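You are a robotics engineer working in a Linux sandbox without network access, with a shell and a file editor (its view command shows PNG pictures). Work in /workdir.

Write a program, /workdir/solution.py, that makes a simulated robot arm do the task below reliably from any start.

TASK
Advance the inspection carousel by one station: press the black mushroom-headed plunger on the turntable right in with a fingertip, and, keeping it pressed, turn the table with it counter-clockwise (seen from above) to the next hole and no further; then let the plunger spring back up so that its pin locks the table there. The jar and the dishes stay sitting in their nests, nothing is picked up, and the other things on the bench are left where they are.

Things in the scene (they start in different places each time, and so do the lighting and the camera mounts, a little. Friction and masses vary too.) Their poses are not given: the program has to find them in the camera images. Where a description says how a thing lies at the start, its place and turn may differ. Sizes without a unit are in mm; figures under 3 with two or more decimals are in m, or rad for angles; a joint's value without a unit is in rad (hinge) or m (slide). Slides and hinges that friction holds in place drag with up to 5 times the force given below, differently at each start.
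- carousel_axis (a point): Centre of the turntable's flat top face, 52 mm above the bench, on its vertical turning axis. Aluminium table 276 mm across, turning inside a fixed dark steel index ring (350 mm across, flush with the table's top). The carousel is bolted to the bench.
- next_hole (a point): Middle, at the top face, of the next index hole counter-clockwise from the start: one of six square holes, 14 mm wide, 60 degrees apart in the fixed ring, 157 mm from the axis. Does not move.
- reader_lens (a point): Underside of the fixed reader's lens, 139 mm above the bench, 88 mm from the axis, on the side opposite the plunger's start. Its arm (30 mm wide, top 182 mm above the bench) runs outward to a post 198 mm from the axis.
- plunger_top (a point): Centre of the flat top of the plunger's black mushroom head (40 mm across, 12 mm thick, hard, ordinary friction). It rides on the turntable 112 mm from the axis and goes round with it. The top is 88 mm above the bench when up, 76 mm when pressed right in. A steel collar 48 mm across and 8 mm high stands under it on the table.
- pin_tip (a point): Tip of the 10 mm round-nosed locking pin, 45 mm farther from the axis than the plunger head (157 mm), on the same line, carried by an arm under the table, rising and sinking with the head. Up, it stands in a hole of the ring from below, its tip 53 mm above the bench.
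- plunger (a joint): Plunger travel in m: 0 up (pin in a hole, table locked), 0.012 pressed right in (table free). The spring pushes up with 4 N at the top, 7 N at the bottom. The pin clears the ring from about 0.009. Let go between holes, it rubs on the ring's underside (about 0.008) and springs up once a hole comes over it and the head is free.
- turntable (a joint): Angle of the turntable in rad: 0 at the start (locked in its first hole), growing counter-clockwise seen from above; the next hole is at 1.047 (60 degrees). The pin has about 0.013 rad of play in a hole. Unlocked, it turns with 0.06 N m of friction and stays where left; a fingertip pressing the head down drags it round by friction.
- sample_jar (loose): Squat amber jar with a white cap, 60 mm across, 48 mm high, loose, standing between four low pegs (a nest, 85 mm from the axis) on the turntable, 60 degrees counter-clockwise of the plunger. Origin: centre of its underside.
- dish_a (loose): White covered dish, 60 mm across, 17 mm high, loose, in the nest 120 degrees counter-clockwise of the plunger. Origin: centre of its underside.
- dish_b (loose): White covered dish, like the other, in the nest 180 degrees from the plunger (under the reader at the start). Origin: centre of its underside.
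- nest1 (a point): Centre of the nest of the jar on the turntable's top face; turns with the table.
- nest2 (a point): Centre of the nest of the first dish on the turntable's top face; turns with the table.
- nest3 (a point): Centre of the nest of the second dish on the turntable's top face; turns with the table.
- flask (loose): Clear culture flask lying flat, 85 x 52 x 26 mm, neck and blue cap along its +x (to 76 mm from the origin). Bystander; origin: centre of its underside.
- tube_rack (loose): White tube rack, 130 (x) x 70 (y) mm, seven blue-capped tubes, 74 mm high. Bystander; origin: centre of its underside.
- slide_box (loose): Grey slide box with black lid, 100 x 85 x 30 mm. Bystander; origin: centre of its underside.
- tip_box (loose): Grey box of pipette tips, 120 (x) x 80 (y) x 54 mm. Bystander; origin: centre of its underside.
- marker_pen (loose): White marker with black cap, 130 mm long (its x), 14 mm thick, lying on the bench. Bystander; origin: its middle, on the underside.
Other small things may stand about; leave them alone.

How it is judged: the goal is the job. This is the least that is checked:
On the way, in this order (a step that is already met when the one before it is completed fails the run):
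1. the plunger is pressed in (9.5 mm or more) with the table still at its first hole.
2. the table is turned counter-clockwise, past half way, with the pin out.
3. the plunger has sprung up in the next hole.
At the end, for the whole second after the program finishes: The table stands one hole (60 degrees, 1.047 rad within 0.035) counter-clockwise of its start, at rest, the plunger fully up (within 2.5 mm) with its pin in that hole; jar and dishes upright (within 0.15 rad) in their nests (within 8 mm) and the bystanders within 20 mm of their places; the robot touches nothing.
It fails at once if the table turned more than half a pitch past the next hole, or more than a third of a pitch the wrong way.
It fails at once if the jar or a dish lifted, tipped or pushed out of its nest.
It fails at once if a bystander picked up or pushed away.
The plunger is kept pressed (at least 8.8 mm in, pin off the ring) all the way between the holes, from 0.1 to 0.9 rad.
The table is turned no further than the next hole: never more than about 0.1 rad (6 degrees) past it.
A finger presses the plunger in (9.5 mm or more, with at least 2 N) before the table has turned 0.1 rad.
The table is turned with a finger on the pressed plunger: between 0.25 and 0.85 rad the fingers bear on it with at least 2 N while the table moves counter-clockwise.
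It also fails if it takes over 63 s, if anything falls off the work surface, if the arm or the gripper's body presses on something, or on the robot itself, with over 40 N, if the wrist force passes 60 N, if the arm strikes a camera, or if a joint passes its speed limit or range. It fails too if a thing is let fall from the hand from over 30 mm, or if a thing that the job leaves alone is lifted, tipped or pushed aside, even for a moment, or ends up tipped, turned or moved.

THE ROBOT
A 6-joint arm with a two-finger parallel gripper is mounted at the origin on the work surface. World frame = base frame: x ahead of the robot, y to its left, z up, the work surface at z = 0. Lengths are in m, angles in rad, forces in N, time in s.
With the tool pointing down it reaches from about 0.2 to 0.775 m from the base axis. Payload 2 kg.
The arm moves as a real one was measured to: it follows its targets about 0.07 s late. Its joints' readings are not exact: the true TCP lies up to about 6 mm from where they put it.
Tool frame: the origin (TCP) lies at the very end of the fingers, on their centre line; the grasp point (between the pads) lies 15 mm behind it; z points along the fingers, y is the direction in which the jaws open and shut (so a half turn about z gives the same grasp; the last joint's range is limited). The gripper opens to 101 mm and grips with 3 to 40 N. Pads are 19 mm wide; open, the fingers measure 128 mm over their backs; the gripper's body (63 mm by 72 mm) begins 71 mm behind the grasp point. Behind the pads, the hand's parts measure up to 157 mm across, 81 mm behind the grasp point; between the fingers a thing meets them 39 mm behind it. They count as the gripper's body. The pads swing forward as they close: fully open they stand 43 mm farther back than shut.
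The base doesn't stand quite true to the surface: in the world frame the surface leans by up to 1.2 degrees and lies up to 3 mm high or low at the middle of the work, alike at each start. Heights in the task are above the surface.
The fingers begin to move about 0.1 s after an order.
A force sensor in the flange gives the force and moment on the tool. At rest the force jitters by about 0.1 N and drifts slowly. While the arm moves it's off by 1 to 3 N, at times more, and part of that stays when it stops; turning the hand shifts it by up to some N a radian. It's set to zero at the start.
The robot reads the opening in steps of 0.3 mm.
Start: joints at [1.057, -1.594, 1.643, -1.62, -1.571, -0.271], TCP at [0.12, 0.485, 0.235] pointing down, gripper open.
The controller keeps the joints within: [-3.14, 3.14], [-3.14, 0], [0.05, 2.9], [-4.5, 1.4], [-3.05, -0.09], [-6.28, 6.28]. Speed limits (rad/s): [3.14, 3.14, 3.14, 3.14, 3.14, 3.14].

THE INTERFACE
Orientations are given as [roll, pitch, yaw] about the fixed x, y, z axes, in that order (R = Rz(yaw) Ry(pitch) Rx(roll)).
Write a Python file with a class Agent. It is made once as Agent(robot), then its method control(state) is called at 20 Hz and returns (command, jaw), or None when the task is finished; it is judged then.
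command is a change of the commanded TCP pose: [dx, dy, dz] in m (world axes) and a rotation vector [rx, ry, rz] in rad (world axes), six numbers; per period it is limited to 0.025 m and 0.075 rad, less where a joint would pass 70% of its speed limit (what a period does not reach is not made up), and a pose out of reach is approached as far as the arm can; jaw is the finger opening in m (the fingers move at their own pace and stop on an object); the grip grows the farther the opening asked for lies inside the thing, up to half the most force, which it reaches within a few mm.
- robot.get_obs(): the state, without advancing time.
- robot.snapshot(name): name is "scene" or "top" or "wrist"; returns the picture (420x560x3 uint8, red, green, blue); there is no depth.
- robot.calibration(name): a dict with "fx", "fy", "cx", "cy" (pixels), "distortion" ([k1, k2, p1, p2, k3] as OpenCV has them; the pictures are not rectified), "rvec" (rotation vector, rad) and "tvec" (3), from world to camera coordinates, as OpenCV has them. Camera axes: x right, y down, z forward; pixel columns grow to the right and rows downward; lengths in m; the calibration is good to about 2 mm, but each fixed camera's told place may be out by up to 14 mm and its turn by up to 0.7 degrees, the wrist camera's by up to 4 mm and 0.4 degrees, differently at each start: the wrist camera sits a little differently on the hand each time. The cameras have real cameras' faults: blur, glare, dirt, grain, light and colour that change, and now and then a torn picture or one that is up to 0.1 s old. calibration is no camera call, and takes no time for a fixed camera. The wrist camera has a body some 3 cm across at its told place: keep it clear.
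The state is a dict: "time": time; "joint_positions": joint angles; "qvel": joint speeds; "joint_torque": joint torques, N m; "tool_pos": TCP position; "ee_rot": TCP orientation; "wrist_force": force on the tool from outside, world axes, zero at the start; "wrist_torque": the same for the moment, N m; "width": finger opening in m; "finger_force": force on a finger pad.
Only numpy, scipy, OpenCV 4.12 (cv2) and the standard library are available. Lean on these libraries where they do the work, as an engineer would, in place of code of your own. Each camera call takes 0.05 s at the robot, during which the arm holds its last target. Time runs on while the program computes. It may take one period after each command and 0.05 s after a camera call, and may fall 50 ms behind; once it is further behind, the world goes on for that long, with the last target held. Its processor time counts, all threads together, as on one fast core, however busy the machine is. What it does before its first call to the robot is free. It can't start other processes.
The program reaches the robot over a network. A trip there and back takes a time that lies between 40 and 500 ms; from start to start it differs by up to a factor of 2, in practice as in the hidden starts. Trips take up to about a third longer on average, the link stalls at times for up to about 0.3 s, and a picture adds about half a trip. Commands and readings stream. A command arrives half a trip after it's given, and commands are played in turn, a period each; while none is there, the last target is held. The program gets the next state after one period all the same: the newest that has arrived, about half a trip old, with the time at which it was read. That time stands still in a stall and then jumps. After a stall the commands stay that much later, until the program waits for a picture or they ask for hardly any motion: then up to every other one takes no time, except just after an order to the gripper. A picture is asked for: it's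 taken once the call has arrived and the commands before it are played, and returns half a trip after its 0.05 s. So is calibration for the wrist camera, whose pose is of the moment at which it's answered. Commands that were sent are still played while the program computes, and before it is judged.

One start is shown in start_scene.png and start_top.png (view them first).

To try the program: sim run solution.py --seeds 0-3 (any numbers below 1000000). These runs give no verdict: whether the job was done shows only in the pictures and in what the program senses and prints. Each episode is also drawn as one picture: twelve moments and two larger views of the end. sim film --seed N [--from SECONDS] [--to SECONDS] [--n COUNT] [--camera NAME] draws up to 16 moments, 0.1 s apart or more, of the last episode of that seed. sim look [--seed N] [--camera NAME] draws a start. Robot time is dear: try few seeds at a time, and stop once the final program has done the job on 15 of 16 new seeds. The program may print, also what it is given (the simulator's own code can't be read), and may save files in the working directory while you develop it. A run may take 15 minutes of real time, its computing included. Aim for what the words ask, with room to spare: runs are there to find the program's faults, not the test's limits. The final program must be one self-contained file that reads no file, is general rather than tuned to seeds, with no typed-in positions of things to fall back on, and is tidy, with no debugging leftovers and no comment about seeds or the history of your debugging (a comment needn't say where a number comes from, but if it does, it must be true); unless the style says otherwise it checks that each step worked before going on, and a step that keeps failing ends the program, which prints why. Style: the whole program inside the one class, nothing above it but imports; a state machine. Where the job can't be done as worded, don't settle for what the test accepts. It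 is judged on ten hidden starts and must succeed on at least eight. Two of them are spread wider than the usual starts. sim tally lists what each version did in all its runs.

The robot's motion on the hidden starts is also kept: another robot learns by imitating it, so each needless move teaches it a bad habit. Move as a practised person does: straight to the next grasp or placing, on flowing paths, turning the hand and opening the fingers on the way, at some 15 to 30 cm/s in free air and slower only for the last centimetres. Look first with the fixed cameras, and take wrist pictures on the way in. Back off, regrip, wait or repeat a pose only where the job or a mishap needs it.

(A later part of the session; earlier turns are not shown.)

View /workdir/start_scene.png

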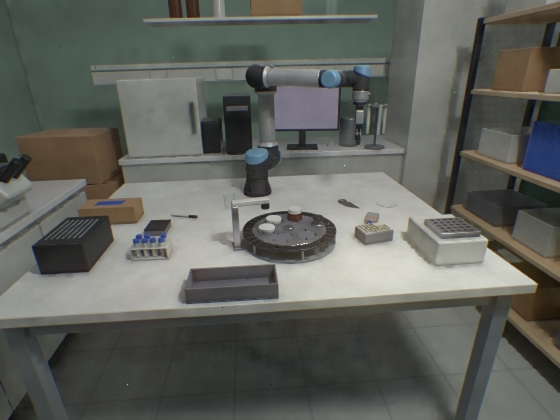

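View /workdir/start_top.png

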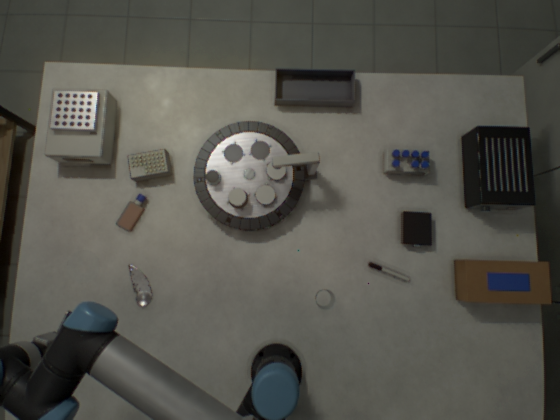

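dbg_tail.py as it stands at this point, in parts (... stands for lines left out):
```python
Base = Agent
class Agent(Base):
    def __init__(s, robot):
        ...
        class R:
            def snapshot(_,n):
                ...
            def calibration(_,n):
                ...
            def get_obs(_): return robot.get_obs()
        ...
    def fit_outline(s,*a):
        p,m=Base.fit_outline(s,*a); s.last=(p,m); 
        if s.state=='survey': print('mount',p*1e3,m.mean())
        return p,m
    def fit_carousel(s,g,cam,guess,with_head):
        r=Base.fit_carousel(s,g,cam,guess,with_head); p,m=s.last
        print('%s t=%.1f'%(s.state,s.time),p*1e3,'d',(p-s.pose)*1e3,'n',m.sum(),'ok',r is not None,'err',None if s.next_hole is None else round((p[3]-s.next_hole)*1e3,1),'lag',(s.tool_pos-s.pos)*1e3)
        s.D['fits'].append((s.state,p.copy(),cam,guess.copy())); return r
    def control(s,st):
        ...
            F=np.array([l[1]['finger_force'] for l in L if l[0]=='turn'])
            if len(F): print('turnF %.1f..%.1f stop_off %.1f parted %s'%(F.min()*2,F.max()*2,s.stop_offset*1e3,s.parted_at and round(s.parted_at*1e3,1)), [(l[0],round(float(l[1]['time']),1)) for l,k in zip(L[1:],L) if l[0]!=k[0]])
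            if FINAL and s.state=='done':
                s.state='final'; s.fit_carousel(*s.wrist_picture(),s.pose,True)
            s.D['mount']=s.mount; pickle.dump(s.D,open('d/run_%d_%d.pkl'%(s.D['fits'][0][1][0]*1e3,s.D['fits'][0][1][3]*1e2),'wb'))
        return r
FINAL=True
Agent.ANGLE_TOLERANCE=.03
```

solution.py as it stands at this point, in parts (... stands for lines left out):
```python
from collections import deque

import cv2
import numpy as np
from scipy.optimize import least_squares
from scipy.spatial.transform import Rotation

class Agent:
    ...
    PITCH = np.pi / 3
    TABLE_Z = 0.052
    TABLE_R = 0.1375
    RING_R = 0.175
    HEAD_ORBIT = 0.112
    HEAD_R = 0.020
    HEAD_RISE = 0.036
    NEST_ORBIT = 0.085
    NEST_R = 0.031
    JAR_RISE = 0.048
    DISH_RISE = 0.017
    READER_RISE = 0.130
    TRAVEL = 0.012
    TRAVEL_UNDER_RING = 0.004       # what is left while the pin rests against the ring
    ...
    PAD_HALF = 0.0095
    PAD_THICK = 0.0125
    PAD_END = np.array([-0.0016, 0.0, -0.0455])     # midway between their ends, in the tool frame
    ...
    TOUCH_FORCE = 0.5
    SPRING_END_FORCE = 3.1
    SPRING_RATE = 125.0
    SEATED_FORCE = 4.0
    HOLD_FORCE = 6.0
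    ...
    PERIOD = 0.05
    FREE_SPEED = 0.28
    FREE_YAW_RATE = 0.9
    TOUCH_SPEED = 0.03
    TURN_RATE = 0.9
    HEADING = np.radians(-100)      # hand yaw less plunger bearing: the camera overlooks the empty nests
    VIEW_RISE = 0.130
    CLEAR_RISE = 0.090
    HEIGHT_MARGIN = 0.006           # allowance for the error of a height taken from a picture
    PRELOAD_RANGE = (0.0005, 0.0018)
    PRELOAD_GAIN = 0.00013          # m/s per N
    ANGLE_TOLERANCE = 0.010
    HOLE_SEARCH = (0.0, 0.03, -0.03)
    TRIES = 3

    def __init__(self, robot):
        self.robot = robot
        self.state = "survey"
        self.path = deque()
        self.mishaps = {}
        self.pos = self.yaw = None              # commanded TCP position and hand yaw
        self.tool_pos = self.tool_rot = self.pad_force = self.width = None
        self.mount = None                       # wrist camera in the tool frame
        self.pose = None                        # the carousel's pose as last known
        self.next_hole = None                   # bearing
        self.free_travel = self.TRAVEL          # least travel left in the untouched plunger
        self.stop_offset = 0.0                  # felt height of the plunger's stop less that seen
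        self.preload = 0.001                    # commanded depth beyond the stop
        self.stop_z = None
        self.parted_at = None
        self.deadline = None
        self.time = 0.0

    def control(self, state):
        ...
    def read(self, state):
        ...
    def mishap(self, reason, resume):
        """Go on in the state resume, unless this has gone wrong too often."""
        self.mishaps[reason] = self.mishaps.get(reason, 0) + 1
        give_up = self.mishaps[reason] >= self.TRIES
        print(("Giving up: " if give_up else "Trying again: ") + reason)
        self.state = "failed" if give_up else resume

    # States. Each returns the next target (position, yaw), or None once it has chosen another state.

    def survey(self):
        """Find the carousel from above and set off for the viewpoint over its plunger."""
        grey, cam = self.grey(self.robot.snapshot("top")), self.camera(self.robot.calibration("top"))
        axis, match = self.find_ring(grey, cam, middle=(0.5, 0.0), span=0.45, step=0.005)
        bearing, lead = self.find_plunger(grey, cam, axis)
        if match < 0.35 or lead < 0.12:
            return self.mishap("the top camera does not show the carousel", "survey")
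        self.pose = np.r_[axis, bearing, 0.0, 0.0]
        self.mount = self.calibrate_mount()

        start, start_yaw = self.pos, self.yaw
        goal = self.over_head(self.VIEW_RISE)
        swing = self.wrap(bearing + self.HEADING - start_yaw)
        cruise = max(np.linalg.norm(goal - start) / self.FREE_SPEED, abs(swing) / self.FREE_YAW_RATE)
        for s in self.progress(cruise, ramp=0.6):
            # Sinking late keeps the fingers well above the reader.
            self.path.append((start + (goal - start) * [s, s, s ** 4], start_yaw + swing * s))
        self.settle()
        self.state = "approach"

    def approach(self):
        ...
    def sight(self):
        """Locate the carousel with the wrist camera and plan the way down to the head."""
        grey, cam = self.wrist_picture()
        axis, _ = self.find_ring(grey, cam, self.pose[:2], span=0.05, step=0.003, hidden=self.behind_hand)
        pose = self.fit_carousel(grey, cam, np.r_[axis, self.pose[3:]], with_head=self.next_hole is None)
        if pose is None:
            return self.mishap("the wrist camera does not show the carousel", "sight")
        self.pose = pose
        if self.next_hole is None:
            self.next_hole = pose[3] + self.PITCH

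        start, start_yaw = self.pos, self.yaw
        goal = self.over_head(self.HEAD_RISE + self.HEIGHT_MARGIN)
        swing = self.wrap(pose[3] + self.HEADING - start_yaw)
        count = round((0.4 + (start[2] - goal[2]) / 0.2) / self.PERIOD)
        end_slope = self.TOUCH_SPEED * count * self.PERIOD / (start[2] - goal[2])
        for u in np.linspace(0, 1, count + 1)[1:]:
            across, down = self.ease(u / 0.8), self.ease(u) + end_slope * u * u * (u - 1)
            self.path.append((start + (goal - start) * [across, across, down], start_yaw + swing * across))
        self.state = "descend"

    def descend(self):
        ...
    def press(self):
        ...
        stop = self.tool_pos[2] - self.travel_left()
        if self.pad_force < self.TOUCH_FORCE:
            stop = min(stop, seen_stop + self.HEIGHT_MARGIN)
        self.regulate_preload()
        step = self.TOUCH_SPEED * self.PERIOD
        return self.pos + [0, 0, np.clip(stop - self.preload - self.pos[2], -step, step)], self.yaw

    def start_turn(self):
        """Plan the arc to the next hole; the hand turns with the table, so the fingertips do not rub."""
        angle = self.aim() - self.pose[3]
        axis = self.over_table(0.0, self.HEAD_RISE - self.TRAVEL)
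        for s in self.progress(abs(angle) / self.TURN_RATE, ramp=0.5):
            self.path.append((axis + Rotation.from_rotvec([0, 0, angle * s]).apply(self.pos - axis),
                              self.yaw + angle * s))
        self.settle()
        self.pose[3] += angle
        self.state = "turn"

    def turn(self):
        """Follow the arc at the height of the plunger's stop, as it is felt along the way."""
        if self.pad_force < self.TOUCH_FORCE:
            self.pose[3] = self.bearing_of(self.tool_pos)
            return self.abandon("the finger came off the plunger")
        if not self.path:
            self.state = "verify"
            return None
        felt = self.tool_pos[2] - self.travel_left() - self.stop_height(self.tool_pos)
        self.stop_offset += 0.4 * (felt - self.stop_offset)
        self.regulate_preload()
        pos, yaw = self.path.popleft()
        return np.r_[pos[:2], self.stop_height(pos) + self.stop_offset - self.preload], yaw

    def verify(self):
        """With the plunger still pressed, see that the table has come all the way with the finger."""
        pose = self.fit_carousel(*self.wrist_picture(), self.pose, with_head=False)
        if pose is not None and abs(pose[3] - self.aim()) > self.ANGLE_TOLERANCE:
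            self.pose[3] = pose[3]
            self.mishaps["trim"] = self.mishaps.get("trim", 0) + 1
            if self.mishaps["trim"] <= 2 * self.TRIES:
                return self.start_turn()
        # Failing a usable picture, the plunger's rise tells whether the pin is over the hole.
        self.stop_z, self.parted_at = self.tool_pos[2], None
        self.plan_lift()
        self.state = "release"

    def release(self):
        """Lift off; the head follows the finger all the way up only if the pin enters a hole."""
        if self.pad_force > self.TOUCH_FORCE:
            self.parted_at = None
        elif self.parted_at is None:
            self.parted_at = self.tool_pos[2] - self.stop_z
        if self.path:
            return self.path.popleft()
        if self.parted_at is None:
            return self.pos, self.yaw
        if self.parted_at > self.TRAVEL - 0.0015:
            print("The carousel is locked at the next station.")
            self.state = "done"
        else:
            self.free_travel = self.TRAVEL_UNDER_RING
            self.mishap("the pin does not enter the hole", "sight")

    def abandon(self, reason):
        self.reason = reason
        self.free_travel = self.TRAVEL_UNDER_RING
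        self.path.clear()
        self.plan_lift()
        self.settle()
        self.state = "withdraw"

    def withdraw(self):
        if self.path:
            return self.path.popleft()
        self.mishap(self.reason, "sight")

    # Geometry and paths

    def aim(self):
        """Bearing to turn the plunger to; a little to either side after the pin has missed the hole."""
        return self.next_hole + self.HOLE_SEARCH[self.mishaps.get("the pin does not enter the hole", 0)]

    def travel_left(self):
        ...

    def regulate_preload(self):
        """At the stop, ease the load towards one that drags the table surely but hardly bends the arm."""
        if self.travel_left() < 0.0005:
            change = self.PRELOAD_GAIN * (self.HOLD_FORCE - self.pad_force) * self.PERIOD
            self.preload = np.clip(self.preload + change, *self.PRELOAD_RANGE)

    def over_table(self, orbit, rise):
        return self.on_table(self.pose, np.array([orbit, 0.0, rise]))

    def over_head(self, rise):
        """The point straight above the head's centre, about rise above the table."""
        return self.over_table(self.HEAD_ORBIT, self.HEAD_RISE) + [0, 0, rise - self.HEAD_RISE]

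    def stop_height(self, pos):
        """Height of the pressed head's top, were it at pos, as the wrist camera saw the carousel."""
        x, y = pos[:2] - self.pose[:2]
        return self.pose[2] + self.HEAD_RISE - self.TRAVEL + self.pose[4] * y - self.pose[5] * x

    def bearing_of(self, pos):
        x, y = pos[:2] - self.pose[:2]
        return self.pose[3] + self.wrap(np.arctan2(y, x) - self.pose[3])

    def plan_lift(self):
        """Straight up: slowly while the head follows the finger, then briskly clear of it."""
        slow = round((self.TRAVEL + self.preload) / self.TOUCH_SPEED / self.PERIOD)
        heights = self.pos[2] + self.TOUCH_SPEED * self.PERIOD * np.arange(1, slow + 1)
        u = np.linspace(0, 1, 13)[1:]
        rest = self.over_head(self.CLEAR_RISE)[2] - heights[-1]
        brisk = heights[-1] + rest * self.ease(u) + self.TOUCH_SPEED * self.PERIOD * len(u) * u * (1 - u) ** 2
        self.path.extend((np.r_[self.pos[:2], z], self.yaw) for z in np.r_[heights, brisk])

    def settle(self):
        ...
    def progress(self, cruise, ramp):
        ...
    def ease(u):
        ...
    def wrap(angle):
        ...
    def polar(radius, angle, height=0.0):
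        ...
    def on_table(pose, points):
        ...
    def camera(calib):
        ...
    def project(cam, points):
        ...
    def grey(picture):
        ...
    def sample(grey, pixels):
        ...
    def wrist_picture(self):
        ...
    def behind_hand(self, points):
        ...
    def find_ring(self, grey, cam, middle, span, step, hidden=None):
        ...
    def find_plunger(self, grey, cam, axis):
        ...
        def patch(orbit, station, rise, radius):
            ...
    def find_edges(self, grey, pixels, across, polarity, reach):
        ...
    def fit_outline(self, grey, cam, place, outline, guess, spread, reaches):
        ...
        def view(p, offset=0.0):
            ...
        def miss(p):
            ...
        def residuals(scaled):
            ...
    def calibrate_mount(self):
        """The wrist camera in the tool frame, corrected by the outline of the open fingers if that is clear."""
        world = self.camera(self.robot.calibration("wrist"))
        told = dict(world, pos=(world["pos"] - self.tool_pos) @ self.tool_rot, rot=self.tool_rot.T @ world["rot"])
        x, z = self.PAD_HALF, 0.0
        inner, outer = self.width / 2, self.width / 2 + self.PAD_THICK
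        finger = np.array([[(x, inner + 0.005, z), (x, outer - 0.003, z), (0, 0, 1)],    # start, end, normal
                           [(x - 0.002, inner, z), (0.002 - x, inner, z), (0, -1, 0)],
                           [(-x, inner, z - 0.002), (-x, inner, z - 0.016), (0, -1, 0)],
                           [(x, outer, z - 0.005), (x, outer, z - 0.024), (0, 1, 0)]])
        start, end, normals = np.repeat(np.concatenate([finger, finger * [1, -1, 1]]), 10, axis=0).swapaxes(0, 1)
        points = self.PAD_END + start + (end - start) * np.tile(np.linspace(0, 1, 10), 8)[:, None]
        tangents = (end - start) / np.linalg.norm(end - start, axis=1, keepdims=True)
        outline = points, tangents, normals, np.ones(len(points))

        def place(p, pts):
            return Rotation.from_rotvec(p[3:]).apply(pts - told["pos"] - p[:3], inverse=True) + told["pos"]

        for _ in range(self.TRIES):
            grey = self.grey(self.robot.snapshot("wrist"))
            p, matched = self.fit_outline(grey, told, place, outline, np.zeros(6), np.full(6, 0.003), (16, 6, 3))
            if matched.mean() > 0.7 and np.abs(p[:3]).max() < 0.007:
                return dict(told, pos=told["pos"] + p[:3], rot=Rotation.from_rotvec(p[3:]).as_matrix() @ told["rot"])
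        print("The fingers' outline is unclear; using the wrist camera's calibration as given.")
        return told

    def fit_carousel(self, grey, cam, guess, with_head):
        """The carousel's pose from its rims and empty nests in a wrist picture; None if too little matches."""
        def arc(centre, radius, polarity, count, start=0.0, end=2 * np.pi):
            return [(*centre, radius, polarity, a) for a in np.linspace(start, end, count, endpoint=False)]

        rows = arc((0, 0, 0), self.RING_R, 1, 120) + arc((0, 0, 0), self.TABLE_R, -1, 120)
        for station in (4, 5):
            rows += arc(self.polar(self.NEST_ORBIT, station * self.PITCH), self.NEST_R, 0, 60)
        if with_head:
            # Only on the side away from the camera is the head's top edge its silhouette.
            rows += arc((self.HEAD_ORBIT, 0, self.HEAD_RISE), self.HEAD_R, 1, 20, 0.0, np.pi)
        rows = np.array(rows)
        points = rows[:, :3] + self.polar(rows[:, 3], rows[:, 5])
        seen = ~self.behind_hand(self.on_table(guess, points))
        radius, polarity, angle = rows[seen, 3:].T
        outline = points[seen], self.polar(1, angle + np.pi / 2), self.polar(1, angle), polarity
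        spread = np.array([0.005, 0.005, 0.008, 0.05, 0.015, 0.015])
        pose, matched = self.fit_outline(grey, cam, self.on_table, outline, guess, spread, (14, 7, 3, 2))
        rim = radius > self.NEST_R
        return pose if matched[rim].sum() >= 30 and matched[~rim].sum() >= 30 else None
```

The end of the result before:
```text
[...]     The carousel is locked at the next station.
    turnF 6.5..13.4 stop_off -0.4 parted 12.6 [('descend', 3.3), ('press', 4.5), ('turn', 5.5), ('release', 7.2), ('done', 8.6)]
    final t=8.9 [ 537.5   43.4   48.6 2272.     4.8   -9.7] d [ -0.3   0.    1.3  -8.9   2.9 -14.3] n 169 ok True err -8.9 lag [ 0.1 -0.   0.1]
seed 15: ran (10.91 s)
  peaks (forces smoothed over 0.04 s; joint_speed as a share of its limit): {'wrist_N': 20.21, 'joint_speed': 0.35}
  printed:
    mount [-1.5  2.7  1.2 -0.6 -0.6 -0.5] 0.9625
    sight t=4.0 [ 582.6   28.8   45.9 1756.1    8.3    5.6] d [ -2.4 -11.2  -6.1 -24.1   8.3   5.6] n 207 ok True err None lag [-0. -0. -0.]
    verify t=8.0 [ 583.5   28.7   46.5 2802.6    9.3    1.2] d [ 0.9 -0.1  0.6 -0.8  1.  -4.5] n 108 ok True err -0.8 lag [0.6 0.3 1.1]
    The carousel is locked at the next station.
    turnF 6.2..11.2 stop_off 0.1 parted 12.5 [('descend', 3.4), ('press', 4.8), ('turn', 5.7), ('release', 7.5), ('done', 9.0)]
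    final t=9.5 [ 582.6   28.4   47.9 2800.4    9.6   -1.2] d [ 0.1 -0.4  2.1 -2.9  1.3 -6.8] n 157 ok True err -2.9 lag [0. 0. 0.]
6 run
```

```bash
cd /workdir; cat > t3.py <<'E'
import pickle,glob,numpy as np,cv2,time
from scipy.spatial.transform import Rotation as Ro
from solution import Agent
np.set_printoptions(precision=1,suppress=True,linewidth=190)
class B(Agent):
    def fit_outline(s,g,cam,pl,o,*a):
        p,m=Agent.fit_outline(s,g,cam,pl,o,*a); s.last=p,m,o[3]; return p,m
A=B(None);rows=[]
for f in sorted(glob.glob('d/run*'))[:8]:
    D=pickle.load(open(f,'rb'));A.mount=D['mount']
    pics=[p for p in D['pics'] if p[1]!='survey']; rows.append(np.hstack([p[2] for p in pics[:2]]))
    for (n,st,im,o),(st2,P,cam,g) in list(zip(pics,D['fits']))[:2]:
        A.read(o);out=[]
        for da in (0,-.3,-.2,-.12,-.06,.06,.12):
            r=A.fit_carousel(A.grey(im),cam,g+[0,0,0,da,0,0],st=='sight');p,m,pol=A.last
            out.append('%4d/%3d/%3d%s'%((p[3]-P[3])*1e3,m[pol==0].sum(),m[pol!=0].sum(),' ' if r is not None else 'x'))
        for row,sh in((100,8),(200,-12)):
            t=im.copy();t[row:]=np.roll(t[row:],sh,1)
            r=A.fit_carousel(A.grey(t),cam,g,st=='sight');p,m,pol=A.last
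            out.append('T%4d/%3d/%3d%s'%((p[3]-P[3])*1e3,m[pol==0].sum(),m[pol!=0].sum(),' ' if r is not None else 'x'))
        print(st[:3],*out)
cv2.imwrite('m.png',np.vstack([np.hstack(rows[i:i+2]) for i in (0,2,4)])[...,::-1])
E
OMP_NUM_THREADS=1 python3 t3.py
```

View /workdir/m.png

```text
sig    0/ 78/110  -336/ 28/102  -159/ 23/103     0/ 78/112     0/ 78/112     0/ 78/111     0/ 78/110  T  23/ 67/ 66  T  -1/ 80/ 75 
ver    0/ 70/ 45  -307/ 11/ 44x  -79/ 25/ 45x    0/ 70/ 44     0/ 70/ 45     0/ 70/ 45   101/ 26/ 44x T  -3/ 56/ 24x T   0/ 71/ 38 
sig    0/ 90/105  -310/ 20/ 90x -182/ 27/ 94     0/ 90/104     0/ 90/105     0/ 91/104     0/ 91/102  T  14/ 92/ 46  T   0/ 90/ 74 
ver    0/ 59/ 42  -301/  9/ 41x -134/  9/ 41x    0/ 59/ 41     0/ 58/ 42     0/ 58/ 43     0/ 58/ 43  T   4/ 46/ 15x T   0/ 59/ 36 
sig    0/ 78/110  -300/ 15/ 97x -131/ 17/ 92x    0/ 78/108     0/ 78/109     0/ 78/110     0/ 78/111  T   9/ 77/ 59  T   0/ 77/ 68 
ver    0/ 69/ 43  -306/  7/ 42x  -56/ 19/ 42x    0/ 69/ 41     0/ 69/ 43     0/ 68/ 44    36/ 28/ 43x T  -1/ 56/ 17x T   0/ 69/ 36 
sig    0/ 97/110  -313/ 22/ 96x  -50/ 24/ 95     0/ 97/110     0/ 98/111     0/ 97/110     0/ 97/109  T  30/ 71/ 57  T  -2/ 98/ 80 
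ver    0/ 65/ 43  -305/  9/ 43x  -87/ 21/ 43x    0/ 64/ 40     0/ 64/ 41     0/ 64/ 44    71/ 29/ 46x T   1/ 54/ 22x T   1/ 64/ 36 
sig    0/104/106  -333/ 24/ 91  -304/ 31/ 93     0/102/105     0/105/107     0/104/105     0/103/105  T  19/ 99/ 54  T   2/104/ 65 
ver    0/ 67/ 42  -320/  8/ 44x  -55/ 16/ 39x    0/ 68/ 40     0/ 67/ 41     0/ 67/ 41     0/ 67/ 40  T  -1/ 55/ 21x T   0/ 67/ 34 
sig    0/ 97/109  -303/ 27/ 92   -46/ 29/ 93     0/ 98/111     0/ 98/110     0/ 98/106     0/ 96/106  T  11/ 96/ 52  T   0/ 97/ 76 
ver    0/ 63/ 44  -307/ 11/ 44x  -83/ 13/ 43x    0/ 63/ 43     0/ 63/ 44     0/ 63/ 44    65/ 27/ 43x T   0/ 52/ 23x T   1/ 63/ 41
```

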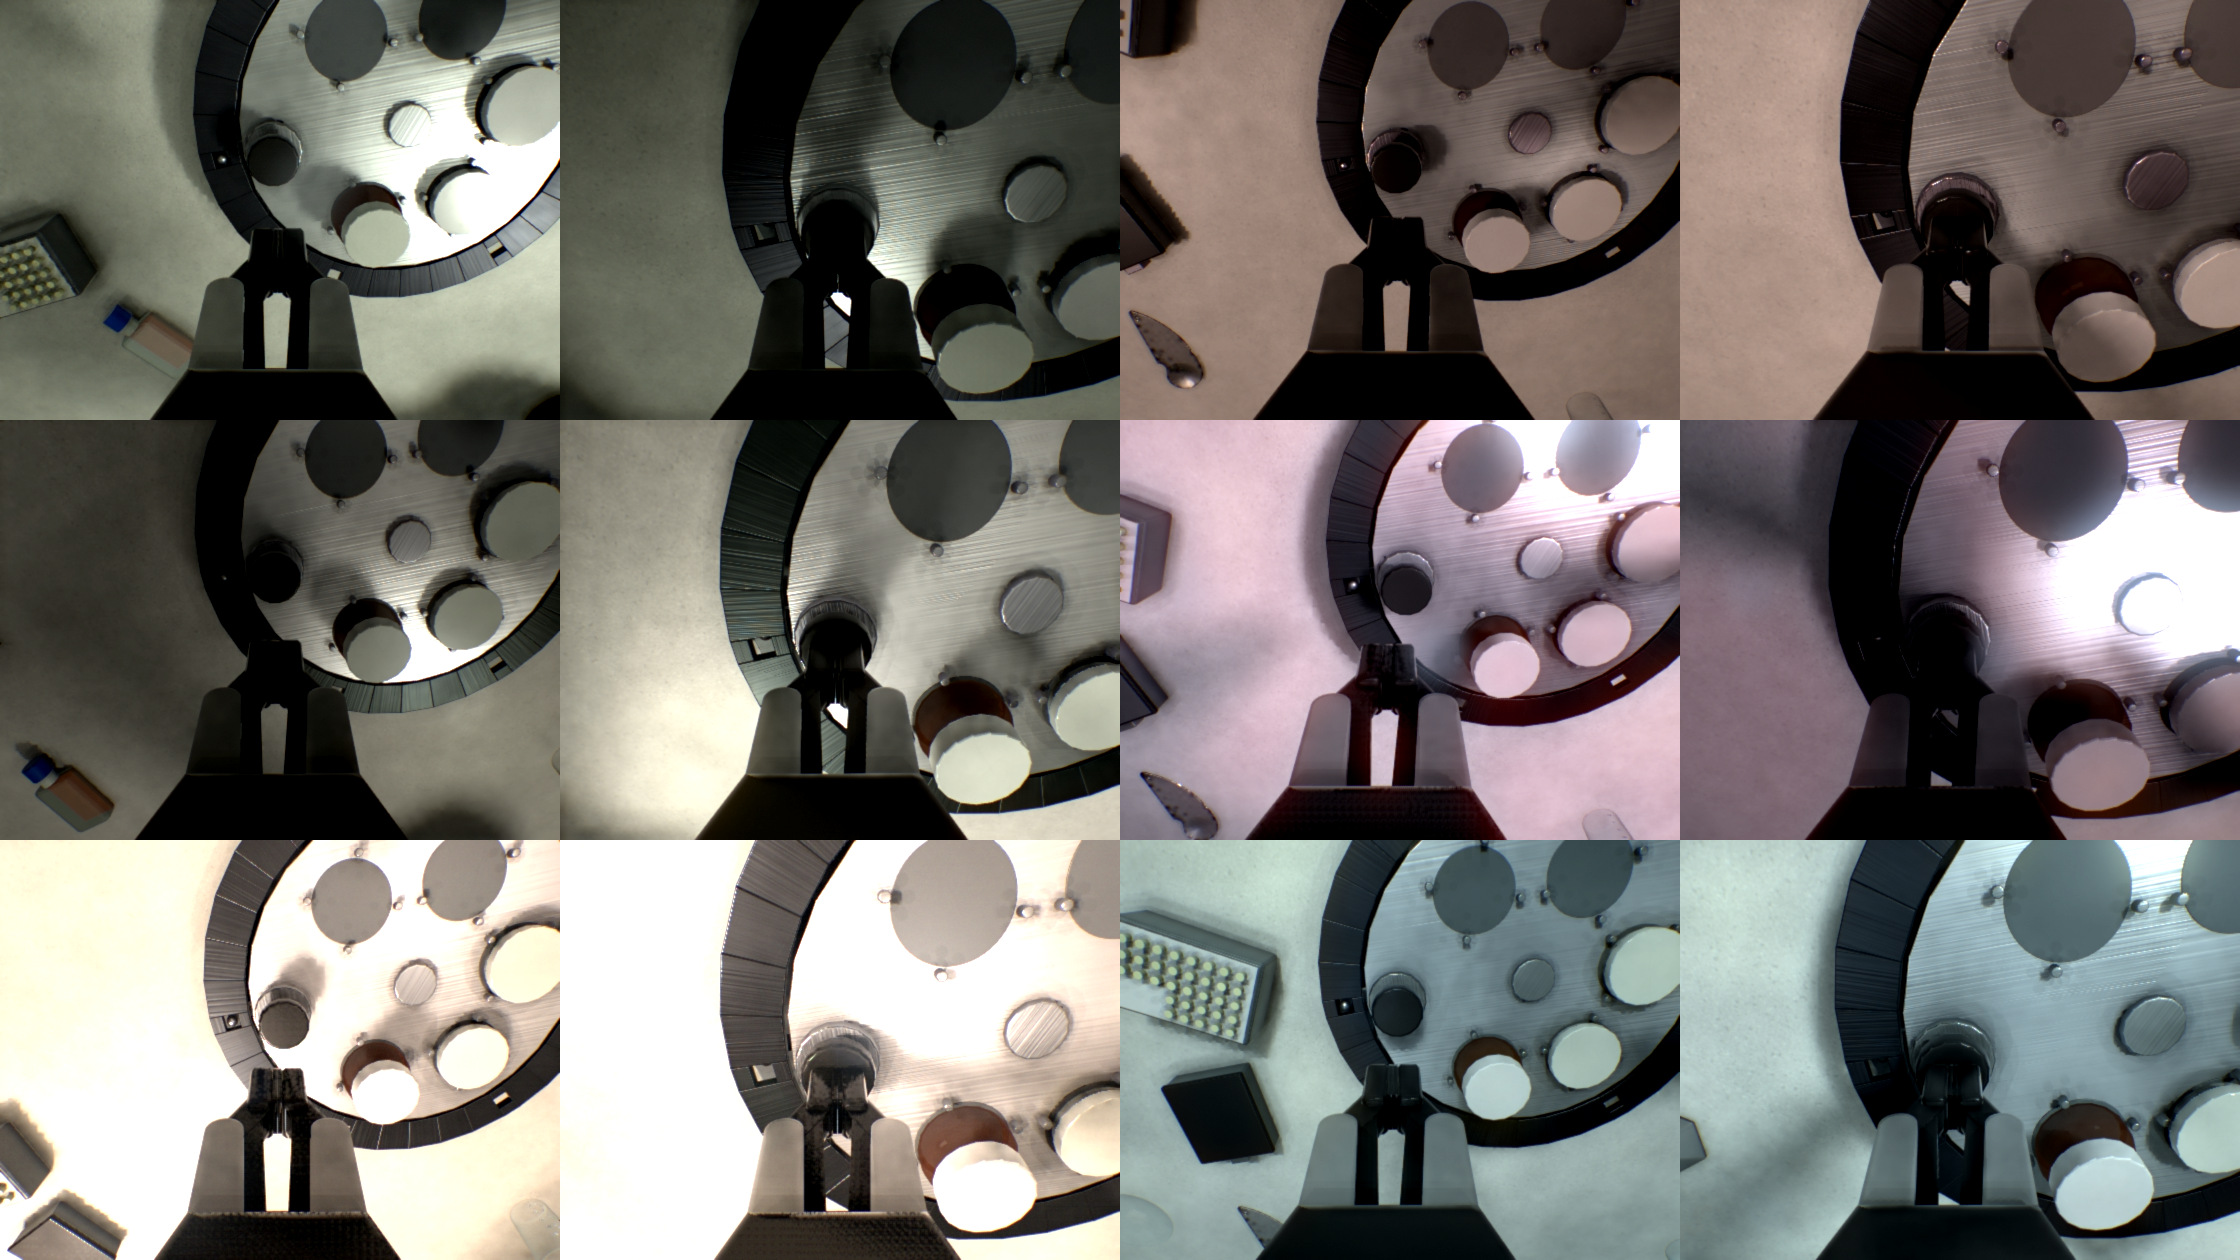

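```bash
cd /workdir; python3 - <<'E'
s=open('solution.py').read()
def rep(a,b):
    global s
    assert s.count(a)==1,a
    s=s.replace(a,b)
rep("from collections import deque","from collections import Counter, deque")
rep("self.mishaps = {}\n","self.mishaps = Counter()\n        self.reason = None                      # why the hand is withdrawing\n        self.trims = 0\n        self.misses = 0                         # releases at which the pin stayed out\n")
rep("self.mishaps[reason] = self.mishaps.get(reason, 0) + 1","self.mishaps[reason] += 1")
rep('self.mishaps.get("the pin does not enter the hole", 0)','self.misses')
rep("ANGLE_TOLERANCE = 0.010","ANGLE_TOLERANCE = 0.013         # the pin's play in a hole")
rep("self.preload = 0.001 ","self.preload = 0.0011")
rep('''        self.stop_z = None
        self.parted_at = None
''','''        self.stop_z = None                      # TCP height at which the release began
        self.parted_at = None                   # rise at which the head stopped following the finger
''')
rep("match < 0.35 or lead < 0.12","match < 0.3 or lead < 0.08")
rep('''span=0.05, step=0.003, hidden=self.behind_hand)
        pose = self.fit_carousel(grey, cam, np.r_[axis, self.pose[3:]], with_head=self.next_hole is None)
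''','''span=0.07, step=0.003, hidden=self.behind_hand)
        # A tear spoils one picture, glare and dirt spoil them all: later ones are judged more mildly.
        pose = self.fit_carousel(grey, cam, np.r_[axis, self.pose[3:]], with_head=self.next_hole is None,
                                 rim_share=0.35 if self.mishaps else 0.65)
''')
rep('''self.pose, with_head=False)
        if pose is not None and abs(pose[3] - self.aim()) > self.ANGLE_TOLERANCE:
            self.pose[3] = pose[3]
            self.mishaps["trim"] = self.mishaps.get("trim", 0) + 1
            if self.mishaps["trim"] <= 2 * self.TRIES:
                return self.start_turn()
''','''self.pose, with_head=False, rim_share=0.6)
        if pose is not None and abs(pose[3] - self.aim()) > self.ANGLE_TOLERANCE:
            self.pose[3] = pose[3]
            if self.trims == self.TRIES:
                return self.abandon("the table does not follow the finger")
            self.trims += 1
            return self.start_turn()
''')
rep('''        else:
            self.free_travel = self.TRAVEL_UNDER_RING
            self.mishap("the pin does not enter the hole", "sight")

    def abandon(self, reason):
        self.reason = reason
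        self.free_travel = self.TRAVEL_UNDER_RING
        self.path.clear()
        self.plan_lift()
        self.settle()
        self.state = "withdraw"

    def withdraw(self):
        if self.path:
            return self.path.popleft()
        self.mishap(self.reason, "sight")
''','''        else:
            self.misses += 1
            self.reason, self.state = "the pin does not enter the hole", "withdraw"

    def withdraw(self):
        """Get clear of the plunger after a mishap, then start over from a fresh look."""
        if self.path:
            return self.path.popleft()
        self.free_travel, self.trims = self.TRAVEL_UNDER_RING, 0
        self.mishap(self.reason, "sight")
''')
rep('''    # States. Each''','''    def abandon(self, reason):
        """Break off the work at the plunger."""
        self.path.clear()
        self.plan_lift()
        self.reason, self.state = reason, "withdraw"

    # States. Each''')
a=s.index("    def start_turn"); b=s.index("    def turn(self)")
st=s[a:b]; s=s[:a]+s[b:]
rep("    def plan_lift(self):",st+"    def plan_lift(self):")
rep("for z in np.r_[heights, brisk])\n","for z in np.r_[heights, brisk])\n        self.settle()\n")
rep('''    def over_table(self, orbit, rise):
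        return self.on_table(self.pose, np.array([orbit, 0.0, rise]))

''','')
rep("self.over_table(self.HEAD_ORBIT, self.HEAD_RISE) + [0, 0, rise - self.HEAD_RISE]","self.on_table(self.pose, [self.HEAD_ORBIT, 0, self.HEAD_RISE]) + [0, 0, rise - self.HEAD_RISE]")
rep("self.over_table(0.0, self.HEAD_RISE - self.TRAVEL)","self.on_table(self.pose, [0, 0, self.HEAD_RISE - self.TRAVEL])")
rep('''        x, z = self.PAD_HALF, 0.0
''','''        x = self.PAD_HALF
''')
a=s.index("        finger = np.array"); b=s.index("        start, end, normals")
s=s[:a]+'''        finger = np.array([[(x, inner + 0.005, 0), (x, outer - 0.003, 0), (0, 0, 1)],    # start, end, normal
                           [(x - 0.002, inner, 0), (0.002 - x, inner, 0), (0, -1, 0)],
                           [(-x, inner, -0.002), (-x, inner, -0.016), (0, -1, 0)],
                           [(x, outer, -0.005), (x, outer, -0.024), (0, 1, 0)]])
'''+s[b:]
rep('''guess, with_head):
        """The carousel's pose from its rims and empty nests in a wrist picture; None if too little matches."""
''','''guess, with_head, rim_share):
        """The carousel's pose from its rims and empty nests in a wrist picture.

        None unless rim_share of the rims in view, and a good part of the nests, lie on edges.
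        """
''')
a=s.index("        pose, matched = self.fit_outline(grey, cam, self.on_table")
s=s[:a]+'''        for turn in (0.0, -0.15, 0.15, -0.3):
            pose, matched = self.fit_outline(grey, cam, self.on_table, outline, guess + [0, 0, 0, turn, 0, 0],
                                             spread, (14, 7, 3, 2))
            pixels = self.project(cam, self.on_table(pose, outline[0]))
            in_view = np.isfinite(self.sample(grey, pixels[None])[0])
            rims, nests = in_view & (radius > self.NEST_R), in_view & (radius == self.NEST_R)
            if matched[rims].sum() > rim_share * rims.sum() and matched[nests].sum() > max(0.45 * nests.sum(), 30):
                return pose
        return None
'''
open('solution.py','w').write(s)
s=open('dbg_tail.py').read()
s=s.replace("guess,with_head)","guess,with_head,rim_share=.5)").replace("Base.fit_carousel(s,g,cam,guess,with_head,rim_share=.5)","Base.fit_carousel(s,g,cam,guess,with_head,rim_share)").replace("Agent.ANGLE_TOLERANCE=.03\n","")
open('dbg_tail.py','w').write(s)
s=open('t3.py').read()
s=s.replace("st=='sight')","st=='sight',.65 if st=='sight' else .6)")
open('t3.py','w').write(s)
E
OMP_NUM_THREADS=1 python3 t3.py
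cat solution.py dbg_tail.py > f1.py; cat >> f1.py <<'E'
B2=Agent
class Agent(B2):
    inj=False
    def descend(s):
        if not s.inj: s.inj=True; s.next_hole-=.045
        return B2.descend(s)
E
cat solution.py dbg_tail.py > f2.py; cat >> f2.py <<'E'
B2=Agent
class Agent(B2):
    n=0
    def turn(s):
        s.n+=1
        if s.n==20: s.pad_force=0.
        return B2.turn(s)
E
sim run f1.py --seeds 17|grep -v drawn; sim run f2.py --seeds 8 | grep -v drawn
```

```text
sig    0/ 78/110  -693/ 39/ 93x    0/ 78/109     0/ 78/112     0/ 78/112     0/ 78/111     0/ 78/110  T  13/ 79/ 67  T-376/ 30/ 82x
ver    0/ 70/ 45     0/ 70/ 41     0/ 70/ 43     0/ 70/ 44     0/ 70/ 45     0/ 70/ 45     0/ 70/ 44  T-212/  8/ 26x T   0/ 71/ 38 
sig    0/ 90/105  -645/ 20/ 76x    0/ 90/102     0/ 90/104     0/ 90/105     0/ 91/104     0/ 91/102  T-299/ 28/ 73x T -48/ 47/ 75 
ver    0/ 59/ 42     0/ 59/ 38     0/ 59/ 40     0/ 59/ 41     0/ 58/ 42     0/ 58/ 43     0/ 58/ 43  T-279/ 11/ 26x T   0/ 59/ 36 
sig    0/ 78/110     0/ 77/104     0/ 78/105     0/ 78/108     0/ 78/109     0/ 78/110     0/ 78/111  T  11/ 77/ 65  T-320/ 19/ 73x
ver    0/ 69/ 43     0/ 69/ 39     0/ 69/ 41     0/ 69/ 41     0/ 69/ 43     0/ 68/ 44     0/ 69/ 43  T-282/ 12/ 28x T   0/ 69/ 36 
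sig    0/ 97/110     0/ 98/110     0/ 97/110     0/ 97/110     0/ 98/111     0/ 97/110     0/ 97/109  T-304/ 14/ 81x T-338/ 23/ 83x
ver    0/ 65/ 43     0/ 64/ 39     0/ 64/ 39     0/ 64/ 40     0/ 64/ 41     0/ 64/ 44     0/ 64/ 44  T  -1/ 52/ 33  T   1/ 64/ 36 
sig    0/104/106  -601/ 16/ 57x    0/103/106     0/102/105     0/105/107     0/104/105     0/103/105  T-318/ 18/ 70x T-347/ 18/ 74x
ver    0/ 67/ 42     0/ 68/ 39     0/ 68/ 40     0/ 68/ 40     0/ 67/ 41     0/ 67/ 41     0/ 67/ 40  T-207/  5/ 26x T   0/ 67/ 34 
sig    0/ 97/109     0/ 98/107     0/ 98/109     0/ 98/111     0/ 98/110     0/ 98/106     0/ 96/106  T   6/102/ 66  T-337/ 22/ 83x
ver    0/ 63/ 44     0/ 63/ 41     0/ 63/ 42     0/ 63/ 43     0/ 63/ 44     0/ 63/ 44     0/ 63/ 43  T-276/ 11/ 33x T   1/ 63/ 41 
seed 17: ran (16.31 s)
  peaks (forces smoothed over 0.04 s; joint_speed as a share of its limit): {'wrist_N': 23.11, 'joint_speed': 0.36}
  printed:
    mount [-3.3 -0.4  1.   2.3 -1.  -3.2] 1.0
    sight t=4.1 [ 559.5  -37.1   45.  2677.7    9.8   -8.3] d [ 14.5 -12.1  -7.    7.3   9.8  -8.3] n 192 ok True err None lag [ 0. -0. -0.]
    verify t=8.0 [ 559.5  -36.4   46.1 3696.8   16.8   -3.2] d [ 0.   0.7  1.1 16.9  7.   5.1] n 99 ok True err 16.9 lag [ 0.6 -0.   0.6]
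    verify t=8.9 [ 559.6  -36.3   46.1 3685.3   16.8   -3.2] d [0.  0.7 1.1 5.4 7.  5.1] n 97 ok True err 5.4 lag [ 0.8 -0.3  0.7]
    Trying again: the pin does not enter the hole
    sight t=10.5 [ 559.5  -36.4   45.9 3681.8   20.7   -5.6] d [-0.   0.7  0.9  1.9 10.9  2.7] n 141 ok True err 1.9 lag [0. 0. 0.]
    verify t=13.3 [ 559.6  -36.4   46.2 3717.4   17.5   -3.9] d [ 0.1  0.   0.3  7.5 -3.2  1.7] n 97 ok True err 37.5 lag [ 0.6 -0.3  0.8]
    The carousel is locked at the next station.
    turnF 6.2..22.1 stop_off 0.3 parted 13.0 [('descend', 3.6), ('press', 5.0), ('turn', 5.9), ('release', 8.5), ('descend', 10.1), ('press', 11.1), ('turn', 12.4), ('release', 12.9), ('done', 14.5)]
    final t=14.8 [ 559.5  -36.6   45.9 3717.    21.9   -7.2] d [-0.  -0.2 -0.   7.1  1.2 -1.7] n 150 ok True err 37.1 lag [ 0.1 -0.   0.1]
1 run
seed 8: ran (14.52 s, 0.16 s of it while the program computed)
  peaks (forces smoothed over 0.04 s; joint_speed as a share of its limit): {'wrist_N': 23.65, 'joint_speed': 0.35}
  printed:
    mount [ 0.3  0.5 -0.4  1.3 -0.4 -2.7] 1.0
    sight t=3.6 [ 554.4  164.5   47.9 3272.4    9.4   -9.4] d [-5.6  4.5 -4.1  8.7  9.4 -9.4] n 194 ok True err None lag [ 0. -0. -0.]
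    Trying again: the finger came off the plunger
    sight t=7.8 [ 554.1  165.4   48.7 3943.6   17.3   -3.9] d [ -0.3   0.9   0.8 268.1   7.8   5.6] n 154 ok True err -376.0 lag [ 0. -0.  0.]
    verify t=11.6 [ 554.   165.6   49.1 4326.7   18.1   -3.2] d [-0.1  0.2  0.4  7.1  0.9  0.7] n 105 ok True err 7.1 lag [0.7 0.1 0.9]
    The carousel is locked at the next station.
    turnF 7.1..22.9 stop_off -0.2 parted 13.0 [('descend', 3.2), ('press', 4.5), ('turn', 5.4), ('withdraw', 6.4), ('descend', 7.5), ('press', 8.6), ('turn', 9.9), ('release', 11.0), ('done', 12.7)]
    final t=13.1 [ 554.   165.5   48.7 4323.1   21.6   -3.9] d [-0.   0.1 -0.   3.5  4.4 -0.1] n 160 ok True err 3.5 lag [0. 0. 0.]
1 run
```

```bash
cd /workdir; python3 - <<'E'
s=open('solution.py').read()
def rep(a,b):
    global s
    assert s.count(a)==1,a
    s=s.replace(a,b)
rep('''        # A tear spoils one picture, glare and dirt spoil them all: later ones are judged more mildly.
''','')
rep("rim_share=0.35 if self.mishaps else 0.65)","second_look=bool(self.mishaps))")
rep("with_head=False, rim_share=0.6)","with_head=False)")
rep('''with_head, rim_share):
        """The carousel's pose from its rims and empty nests in a wrist picture.

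        None unless rim_share of the rims in view, and a good part of the nests, lie on edges.
''','''with_head, second_look=False):
        """The carousel's pose from its rims and empty nests in a wrist picture; None if too little matches.

        A first look is strict, to reject a torn picture. A second one puts up with lasting glare or
        dirt, and searches farther for the table's angle.
''')
rep("        for turn in (0.0, -0.15, 0.15, -0.3):\n","        rim_share, turns = (0.35, (0.0, -0.15, 0.15, -0.3, 0.3)) if second_look else (0.65, (0.0,))\n        for turn in turns:\n")
rep('''        # Failing a usable picture''','''        if pose is not None:
            print(f"The table is seen turned by {np.degrees(pose[3] - self.next_hole + self.PITCH):.1f} degrees.")
        # Failing a usable picture''')
rep('print("The carousel is locked at the next station.")','print(f"Locked: the head followed the finger up for {1000 * self.parted_at:.0f} mm.")')
open('solution.py','w').write(s)
E
sed -n 1,290p solution.py; sim run solution.py --seeds 100-107
```

```text
from collections import Counter, deque

import cv2
import numpy as np
from scipy.optimize import least_squares
from scipy.spatial.transform import Rotation


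class Agent:
    """Advances the carousel one station by pressing its plunger and dragging the table round.

    States: survey > approach > sight > descend > press > turn > verify > release > done.
    A mishap at the plunger goes through withdraw back to sight; repeated ones end in failed.
    A carousel pose is [axis x, y, z, plunger bearing, lean about x, lean about y].
    Units are m, rad, N and s.
    """

    # The carousel. A RISE is a height above the table's top face.
    PITCH = np.pi / 3
    TABLE_Z = 0.052
    TABLE_R = 0.1375
    RING_R = 0.175
    HEAD_ORBIT = 0.112
    HEAD_R = 0.020
    HEAD_RISE = 0.036
    NEST_ORBIT = 0.085
    NEST_R = 0.031
    JAR_RISE = 0.048
    DISH_RISE = 0.017
    READER_RISE = 0.130
    TRAVEL = 0.012
    TRAVEL_UNDER_RING = 0.004       # what is left while the pin rests against the ring

    # The open fingers as the wrist camera sees them.
    PAD_HALF = 0.0095
    PAD_THICK = 0.0125
    PAD_END = np.array([-0.0016, 0.0, -0.0455])     # midway between their ends, in the tool frame

    # Pad force as the gripper reads it: each of the two pads bears half the load.
    TOUCH_FORCE = 0.5
    SPRING_END_FORCE = 3.1
    SPRING_RATE = 125.0
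    SEATED_FORCE = 4.0
    HOLD_FORCE = 6.0

    # Motion.
    PERIOD = 0.05
    FREE_SPEED = 0.28
    FREE_YAW_RATE = 0.9
    TOUCH_SPEED = 0.03
    TURN_RATE = 0.9
    HEADING = np.radians(-100)      # hand yaw less plunger bearing: the camera overlooks the empty nests
    VIEW_RISE = 0.130
    CLEAR_RISE = 0.090
    HEIGHT_MARGIN = 0.006           # allowance for the error of a height taken from a picture
    PRELOAD_RANGE = (0.0005, 0.0018)
    PRELOAD_GAIN = 0.00013          # m/s per N
    ANGLE_TOLERANCE = 0.013         # the pin's play in a hole
    HOLE_SEARCH = (0.0, 0.03, -0.03)
    TRIES = 3

    def __init__(self, robot):
        self.robot = robot
        self.state = "survey"
        self.path = deque()
        self.mishaps = Counter()
        self.reason = None                      # why the hand is withdrawing
        self.trims = 0
        self.misses = 0                         # releases at which the pin stayed out
        self.pos = self.yaw = None              # commanded TCP position and hand yaw
        self.tool_pos = self.tool_rot = self.pad_force = self.width = None
        self.mount = None                       # wrist camera in the tool frame
        self.pose = None                        # the carousel's pose as last known
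        self.next_hole = None                   # bearing
        self.free_travel = self.TRAVEL          # least travel left in the untouched plunger
        self.stop_offset = 0.0                  # felt height of the plunger's stop less that seen
        self.preload = 0.0011                   # commanded depth beyond the stop
        self.stop_z = None                      # TCP height at which the release began
        self.parted_at = None                   # rise at which the head stopped following the finger
        self.deadline = None
        self.time = 0.0

    def control(self, state):
        self.read(state)
        while self.state not in ("done", "failed"):
            target = getattr(self, self.state)()
            if target is not None:
                pos, yaw = target
                command = [*(pos - self.pos), 0.0, 0.0, yaw - self.yaw]
                self.pos, self.yaw = pos, yaw
                return command, 0.0
        return None

    def read(self, state):
        self.time = state["time"]
        self.tool_pos = np.array(state["tool_pos"])
        self.tool_rot = Rotation.from_euler("xyz", state["ee_rot"]).as_matrix()
        self.pad_force = state["finger_force"]
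        self.width = state["width"]
        if self.pos is None:
            self.pos, self.yaw = self.tool_pos.copy(), state["ee_rot"][2]

    def mishap(self, reason, resume):
        """Go on in the state resume, unless this has gone wrong too often."""
        self.mishaps[reason] += 1
        give_up = self.mishaps[reason] >= self.TRIES
        print(("Giving up: " if give_up else "Trying again: ") + reason)
        self.state = "failed" if give_up else resume

    def abandon(self, reason):
        """Break off the work at the plunger."""
        self.path.clear()
        self.plan_lift()
        self.reason, self.state = reason, "withdraw"

    # States. Each returns the next target (position, yaw), or None once it has chosen another state.

    def survey(self):
        """Find the carousel from above and set off for the viewpoint over its plunger."""
        grey, cam = self.grey(self.robot.snapshot("top")), self.camera(self.robot.calibration("top"))
        axis, match = self.find_ring(grey, cam, middle=(0.5, 0.0), span=0.45, step=0.005)
        bearing, lead = self.find_plunger(grey, cam, axis)
        if match < 0.3 or lead < 0.08:
            return self.mishap("the top camera does not show the carousel", "survey")
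        self.pose = np.r_[axis, bearing, 0.0, 0.0]
        self.mount = self.calibrate_mount()

        start, start_yaw = self.pos, self.yaw
        goal = self.over_head(self.VIEW_RISE)
        swing = self.wrap(bearing + self.HEADING - start_yaw)
        cruise = max(np.linalg.norm(goal - start) / self.FREE_SPEED, abs(swing) / self.FREE_YAW_RATE)
        for s in self.progress(cruise, ramp=0.6):
            # Sinking late keeps the fingers well above the reader.
            self.path.append((start + (goal - start) * [s, s, s ** 4], start_yaw + swing * s))
        self.settle()
        self.state = "approach"

    def approach(self):
        if self.path:
            return self.path.popleft()
        self.state = "sight"

    def sight(self):
        """Locate the carousel with the wrist camera and plan the way down to the head."""
        grey, cam = self.wrist_picture()
        axis, _ = self.find_ring(grey, cam, self.pose[:2], span=0.07, step=0.003, hidden=self.behind_hand)
        pose = self.fit_carousel(grey, cam, np.r_[axis, self.pose[3:]], with_head=self.next_hole is None,
                                 second_look=bool(self.mishaps))
        if pose is None:
            return self.mishap("the wrist camera does not show the carousel", "sight")
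        self.pose = pose
        if self.next_hole is None:
            self.next_hole = pose[3] + self.PITCH

        start, start_yaw = self.pos, self.yaw
        goal = self.over_head(self.HEAD_RISE + self.HEIGHT_MARGIN)
        swing = self.wrap(pose[3] + self.HEADING - start_yaw)
        count = round((0.4 + (start[2] - goal[2]) / 0.2) / self.PERIOD)
        end_slope = self.TOUCH_SPEED * count * self.PERIOD / (start[2] - goal[2])
        for u in np.linspace(0, 1, count + 1)[1:]:
            across, down = self.ease(u / 0.8), self.ease(u) + end_slope * u * u * (u - 1)
            self.path.append((start + (goal - start) * [across, across, down], start_yaw + swing * across))
        self.state = "descend"

    def descend(self):
        if self.path:
            return self.path.popleft()
        self.deadline = self.time + 6.0
        self.state = "press"

    def press(self):
        """Push the plunger to its stop.

        Readings come late and the stop is stiff, so the target never runs farther ahead of the
        last reading than the travel that is sure to be left.
        """
        seen_stop = self.stop_height(self.tool_pos)
        if self.pad_force > self.SEATED_FORCE and self.tool_pos[2] < seen_stop + self.HEIGHT_MARGIN:
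            self.stop_offset = self.tool_pos[2] - seen_stop
            return self.start_turn()
        if self.time > self.deadline or self.tool_pos[2] < seen_stop - self.HEIGHT_MARGIN:
            return self.abandon("the plunger does not go in")
        stop = self.tool_pos[2] - self.travel_left()
        if self.pad_force < self.TOUCH_FORCE:
            stop = min(stop, seen_stop + self.HEIGHT_MARGIN)
        self.regulate_preload()
        step = self.TOUCH_SPEED * self.PERIOD
        return self.pos + [0, 0, np.clip(stop - self.preload - self.pos[2], -step, step)], self.yaw

    def turn(self):
        """Follow the arc at the height of the plunger's stop, as it is felt along the way."""
        if self.pad_force < self.TOUCH_FORCE:
            self.pose[3] = self.bearing_of(self.tool_pos)
            return self.abandon("the finger came off the plunger")
        if not self.path:
            self.state = "verify"
            return None
        felt = self.tool_pos[2] - self.travel_left() - self.stop_height(self.tool_pos)
        self.stop_offset += 0.4 * (felt - self.stop_offset)
        self.regulate_preload()
        pos, yaw = self.path.popleft()
        return np.r_[pos[:2], self.stop_height(pos) + self.stop_offset - self.preload], yaw

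    def verify(self):
        """With the plunger still pressed, see that the table has come all the way with the finger."""
        pose = self.fit_carousel(*self.wrist_picture(), self.pose, with_head=False)
        if pose is not None and abs(pose[3] - self.aim()) > self.ANGLE_TOLERANCE:
            self.pose[3] = pose[3]
            if self.trims == self.TRIES:
                return self.abandon("the table does not follow the finger")
            self.trims += 1
            return self.start_turn()
        if pose is not None:
            print(f"The table is seen turned by {np.degrees(pose[3] - self.next_hole + self.PITCH):.1f} degrees.")
        # Failing a usable picture, the plunger's rise tells whether the pin is over the hole.
        self.stop_z, self.parted_at = self.tool_pos[2], None
        self.plan_lift()
        self.state = "release"

    def release(self):
        """Lift off; the head follows the finger all the way up only if the pin enters a hole."""
        if self.pad_force > self.TOUCH_FORCE:
            self.parted_at = None
        elif self.parted_at is None:
            self.parted_at = self.tool_pos[2] - self.stop_z
        if self.path:
            return self.path.popleft()
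        if self.parted_at is None:
            return self.pos, self.yaw
        if self.parted_at > self.TRAVEL - 0.0015:
            print(f"Locked: the head followed the finger up for {1000 * self.parted_at:.0f} mm.")
            self.state = "done"
        else:
            self.misses += 1
            self.reason, self.state = "the pin does not enter the hole", "withdraw"

    def withdraw(self):
        """Get clear of the plunger after a mishap, then start over from a fresh look."""
        if self.path:
            return self.path.popleft()
        self.free_travel, self.trims = self.TRAVEL_UNDER_RING, 0
        self.mishap(self.reason, "sight")

    # Geometry and paths

    def aim(self):
        """Bearing to turn the plunger to; a little to either side after the pin has missed the hole."""
        return self.next_hole + self.HOLE_SEARCH[self.misses]

    def travel_left(self):
        """How far the finger can still sink, from the force of the spring."""
        if self.pad_force < self.TOUCH_FORCE:
            return self.free_travel
        return np.clip((self.SPRING_END_FORCE - self.pad_force) / self.SPRING_RATE, 0, self.free_travel)

    def regulate_preload(self):
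        """At the stop, ease the load towards one that drags the table surely but hardly bends the arm."""
        if self.travel_left() < 0.0005:
            change = self.PRELOAD_GAIN * (self.HOLD_FORCE - self.pad_force) * self.PERIOD
            self.preload = np.clip(self.preload + change, *self.PRELOAD_RANGE)

    def over_head(self, rise):
        """The point straight above the head's centre, about rise above the table."""
        return self.on_table(self.pose, [self.HEAD_ORBIT, 0, self.HEAD_RISE]) + [0, 0, rise - self.HEAD_RISE]

    def stop_height(self, pos):
        """Height of the pressed head's top, were it at pos, as the wrist camera saw the carousel."""
        x, y = pos[:2] - self.pose[:2]
        return self.pose[2] + self.HEAD_RISE - self.TRAVEL + self.pose[4] * y - self.pose[5] * x

    def bearing_of(self, pos):
        x, y = pos[:2] - self.pose[:2]
        return self.pose[3] + self.wrap(np.arctan2(y, x) - self.pose[3])

    def start_turn(self):
        """Plan the arc to the next hole; the hand turns with the table, so the fingertips do not rub."""
        angle = self.aim() - self.pose[3]
        axis = self.on_table(self.pose, [0, 0, self.HEAD_RISE - self.TRAVEL])
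        for s in self.progress(abs(angle) / self.TURN_RATE, ramp=0.5):
            self.path.append((axis + Rotation.from_rotvec([0, 0, angle * s]).apply(self.pos - axis),
                              self.yaw + angle * s))
        self.settle()
        self.pose[3] += angle
        self.state = "turn"

    def plan_lift(self):
        """Straight up: slowly while the head follows the finger, then briskly clear of it."""
        slow = round((self.TRAVEL + self.preload) / self.TOUCH_SPEED / self.PERIOD)
        heights = self.pos[2] + self.TOUCH_SPEED * self.PERIOD * np.arange(1, slow + 1)
        u = np.linspace(0, 1, 13)[1:]
seed 100: ran (10.06 s)
  peaks (forces smoothed over 0.04 s; joint_speed as a share of its limit): {'wrist_N': 24.64, 'joint_speed': 0.34}
  printed:
    The table is seen turned by 59.9 degrees.
    Locked: the head followed the finger up for 14 mm.
seed 101: ran (10.55 s)
  peaks (forces smoothed over 0.04 s; joint_speed as a share of its limit): {'wrist_N': 22.97, 'joint_speed': 0.36}
  printed:
    The table is seen turned by 60.7 degrees.
    Locked: the head followed the finger up for 13 mm.
seed 102: ran (10.46 s)
  peaks (forces smoothed over 0.04 s; joint_speed as a share of its limit): {'wrist_N': 21.42, 'joint_speed': 0.35}
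  printed:
    The table is seen turned by 60.7 degrees.
    Locked: the head followed the finger up for 13 mm.
seed 103: ran (11.01 s)
  peaks (forces smoothed over 0.04 s; joint_speed as a share of its limit): {'wrist_N': 18.49, 'joint_speed': 0.33}
  printed:
    The table is seen turned by 60.3 degrees.
    Locked: the head followed the finger up for 15 mm.
seed 104: ran (10.89 s)
  peaks (forces smoothed over 0.04 s; joint_speed as a share of its limit): {'wrist_N': 27.35, 'joint_speed': 0.34}
  printed:
    The table is seen turned by 60.3 degrees.
    Locked: the head followed the finger up for 13 mm.
seed 105: ran (10.24 s)
  peaks (forces smoothed over 0.04 s; joint_speed as a share of its limit): {'wrist_N': 20.29, 'joint_speed': 0.35}
  printed:
    The table is seen turned by 60.2 degrees.
    Locked: the head followed the finger up for 13 mm.
seed 106: ran (10.49 s)
  peaks (forces smoothed over 0.04 s; joint_speed as a share of its limit): {'wrist_N': 23.69, 'joint_speed': 0.36}
  printed:
    The table is seen turned by 60.4 degrees.
    Locked: the head followed the finger up for 13 mm.
seed 107: ran (10.97 s)
  peaks (forces smoothed over 0.04 s; joint_speed as a share of its limit): {'wrist_N': 23.93, 'joint_speed': 0.34}
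  printed:
    The table is seen turned by 60.6 degrees.
    Locked: the head followed the finger up for 13 mm.
seed 100 drawn, picture: /workdir/pics/film_27_100.png
seed 101 drawn, picture: /workdir/pics/film_27_101.png
seed 102 drawn, picture: /workdir/pics/film_27_102.png
seed 103 drawn, picture: /workdir/pics/film_27_103.png
seed 104 drawn, picture: /workdir/pics/film_27_104.png
seed 105 drawn, picture: /workdir/pics/film_27_105.png
seed 106 drawn, picture: /workdir/pics/film_27_106.png
seed 107 drawn, picture: /workdir/pics/film_27_107.png
8 run
```

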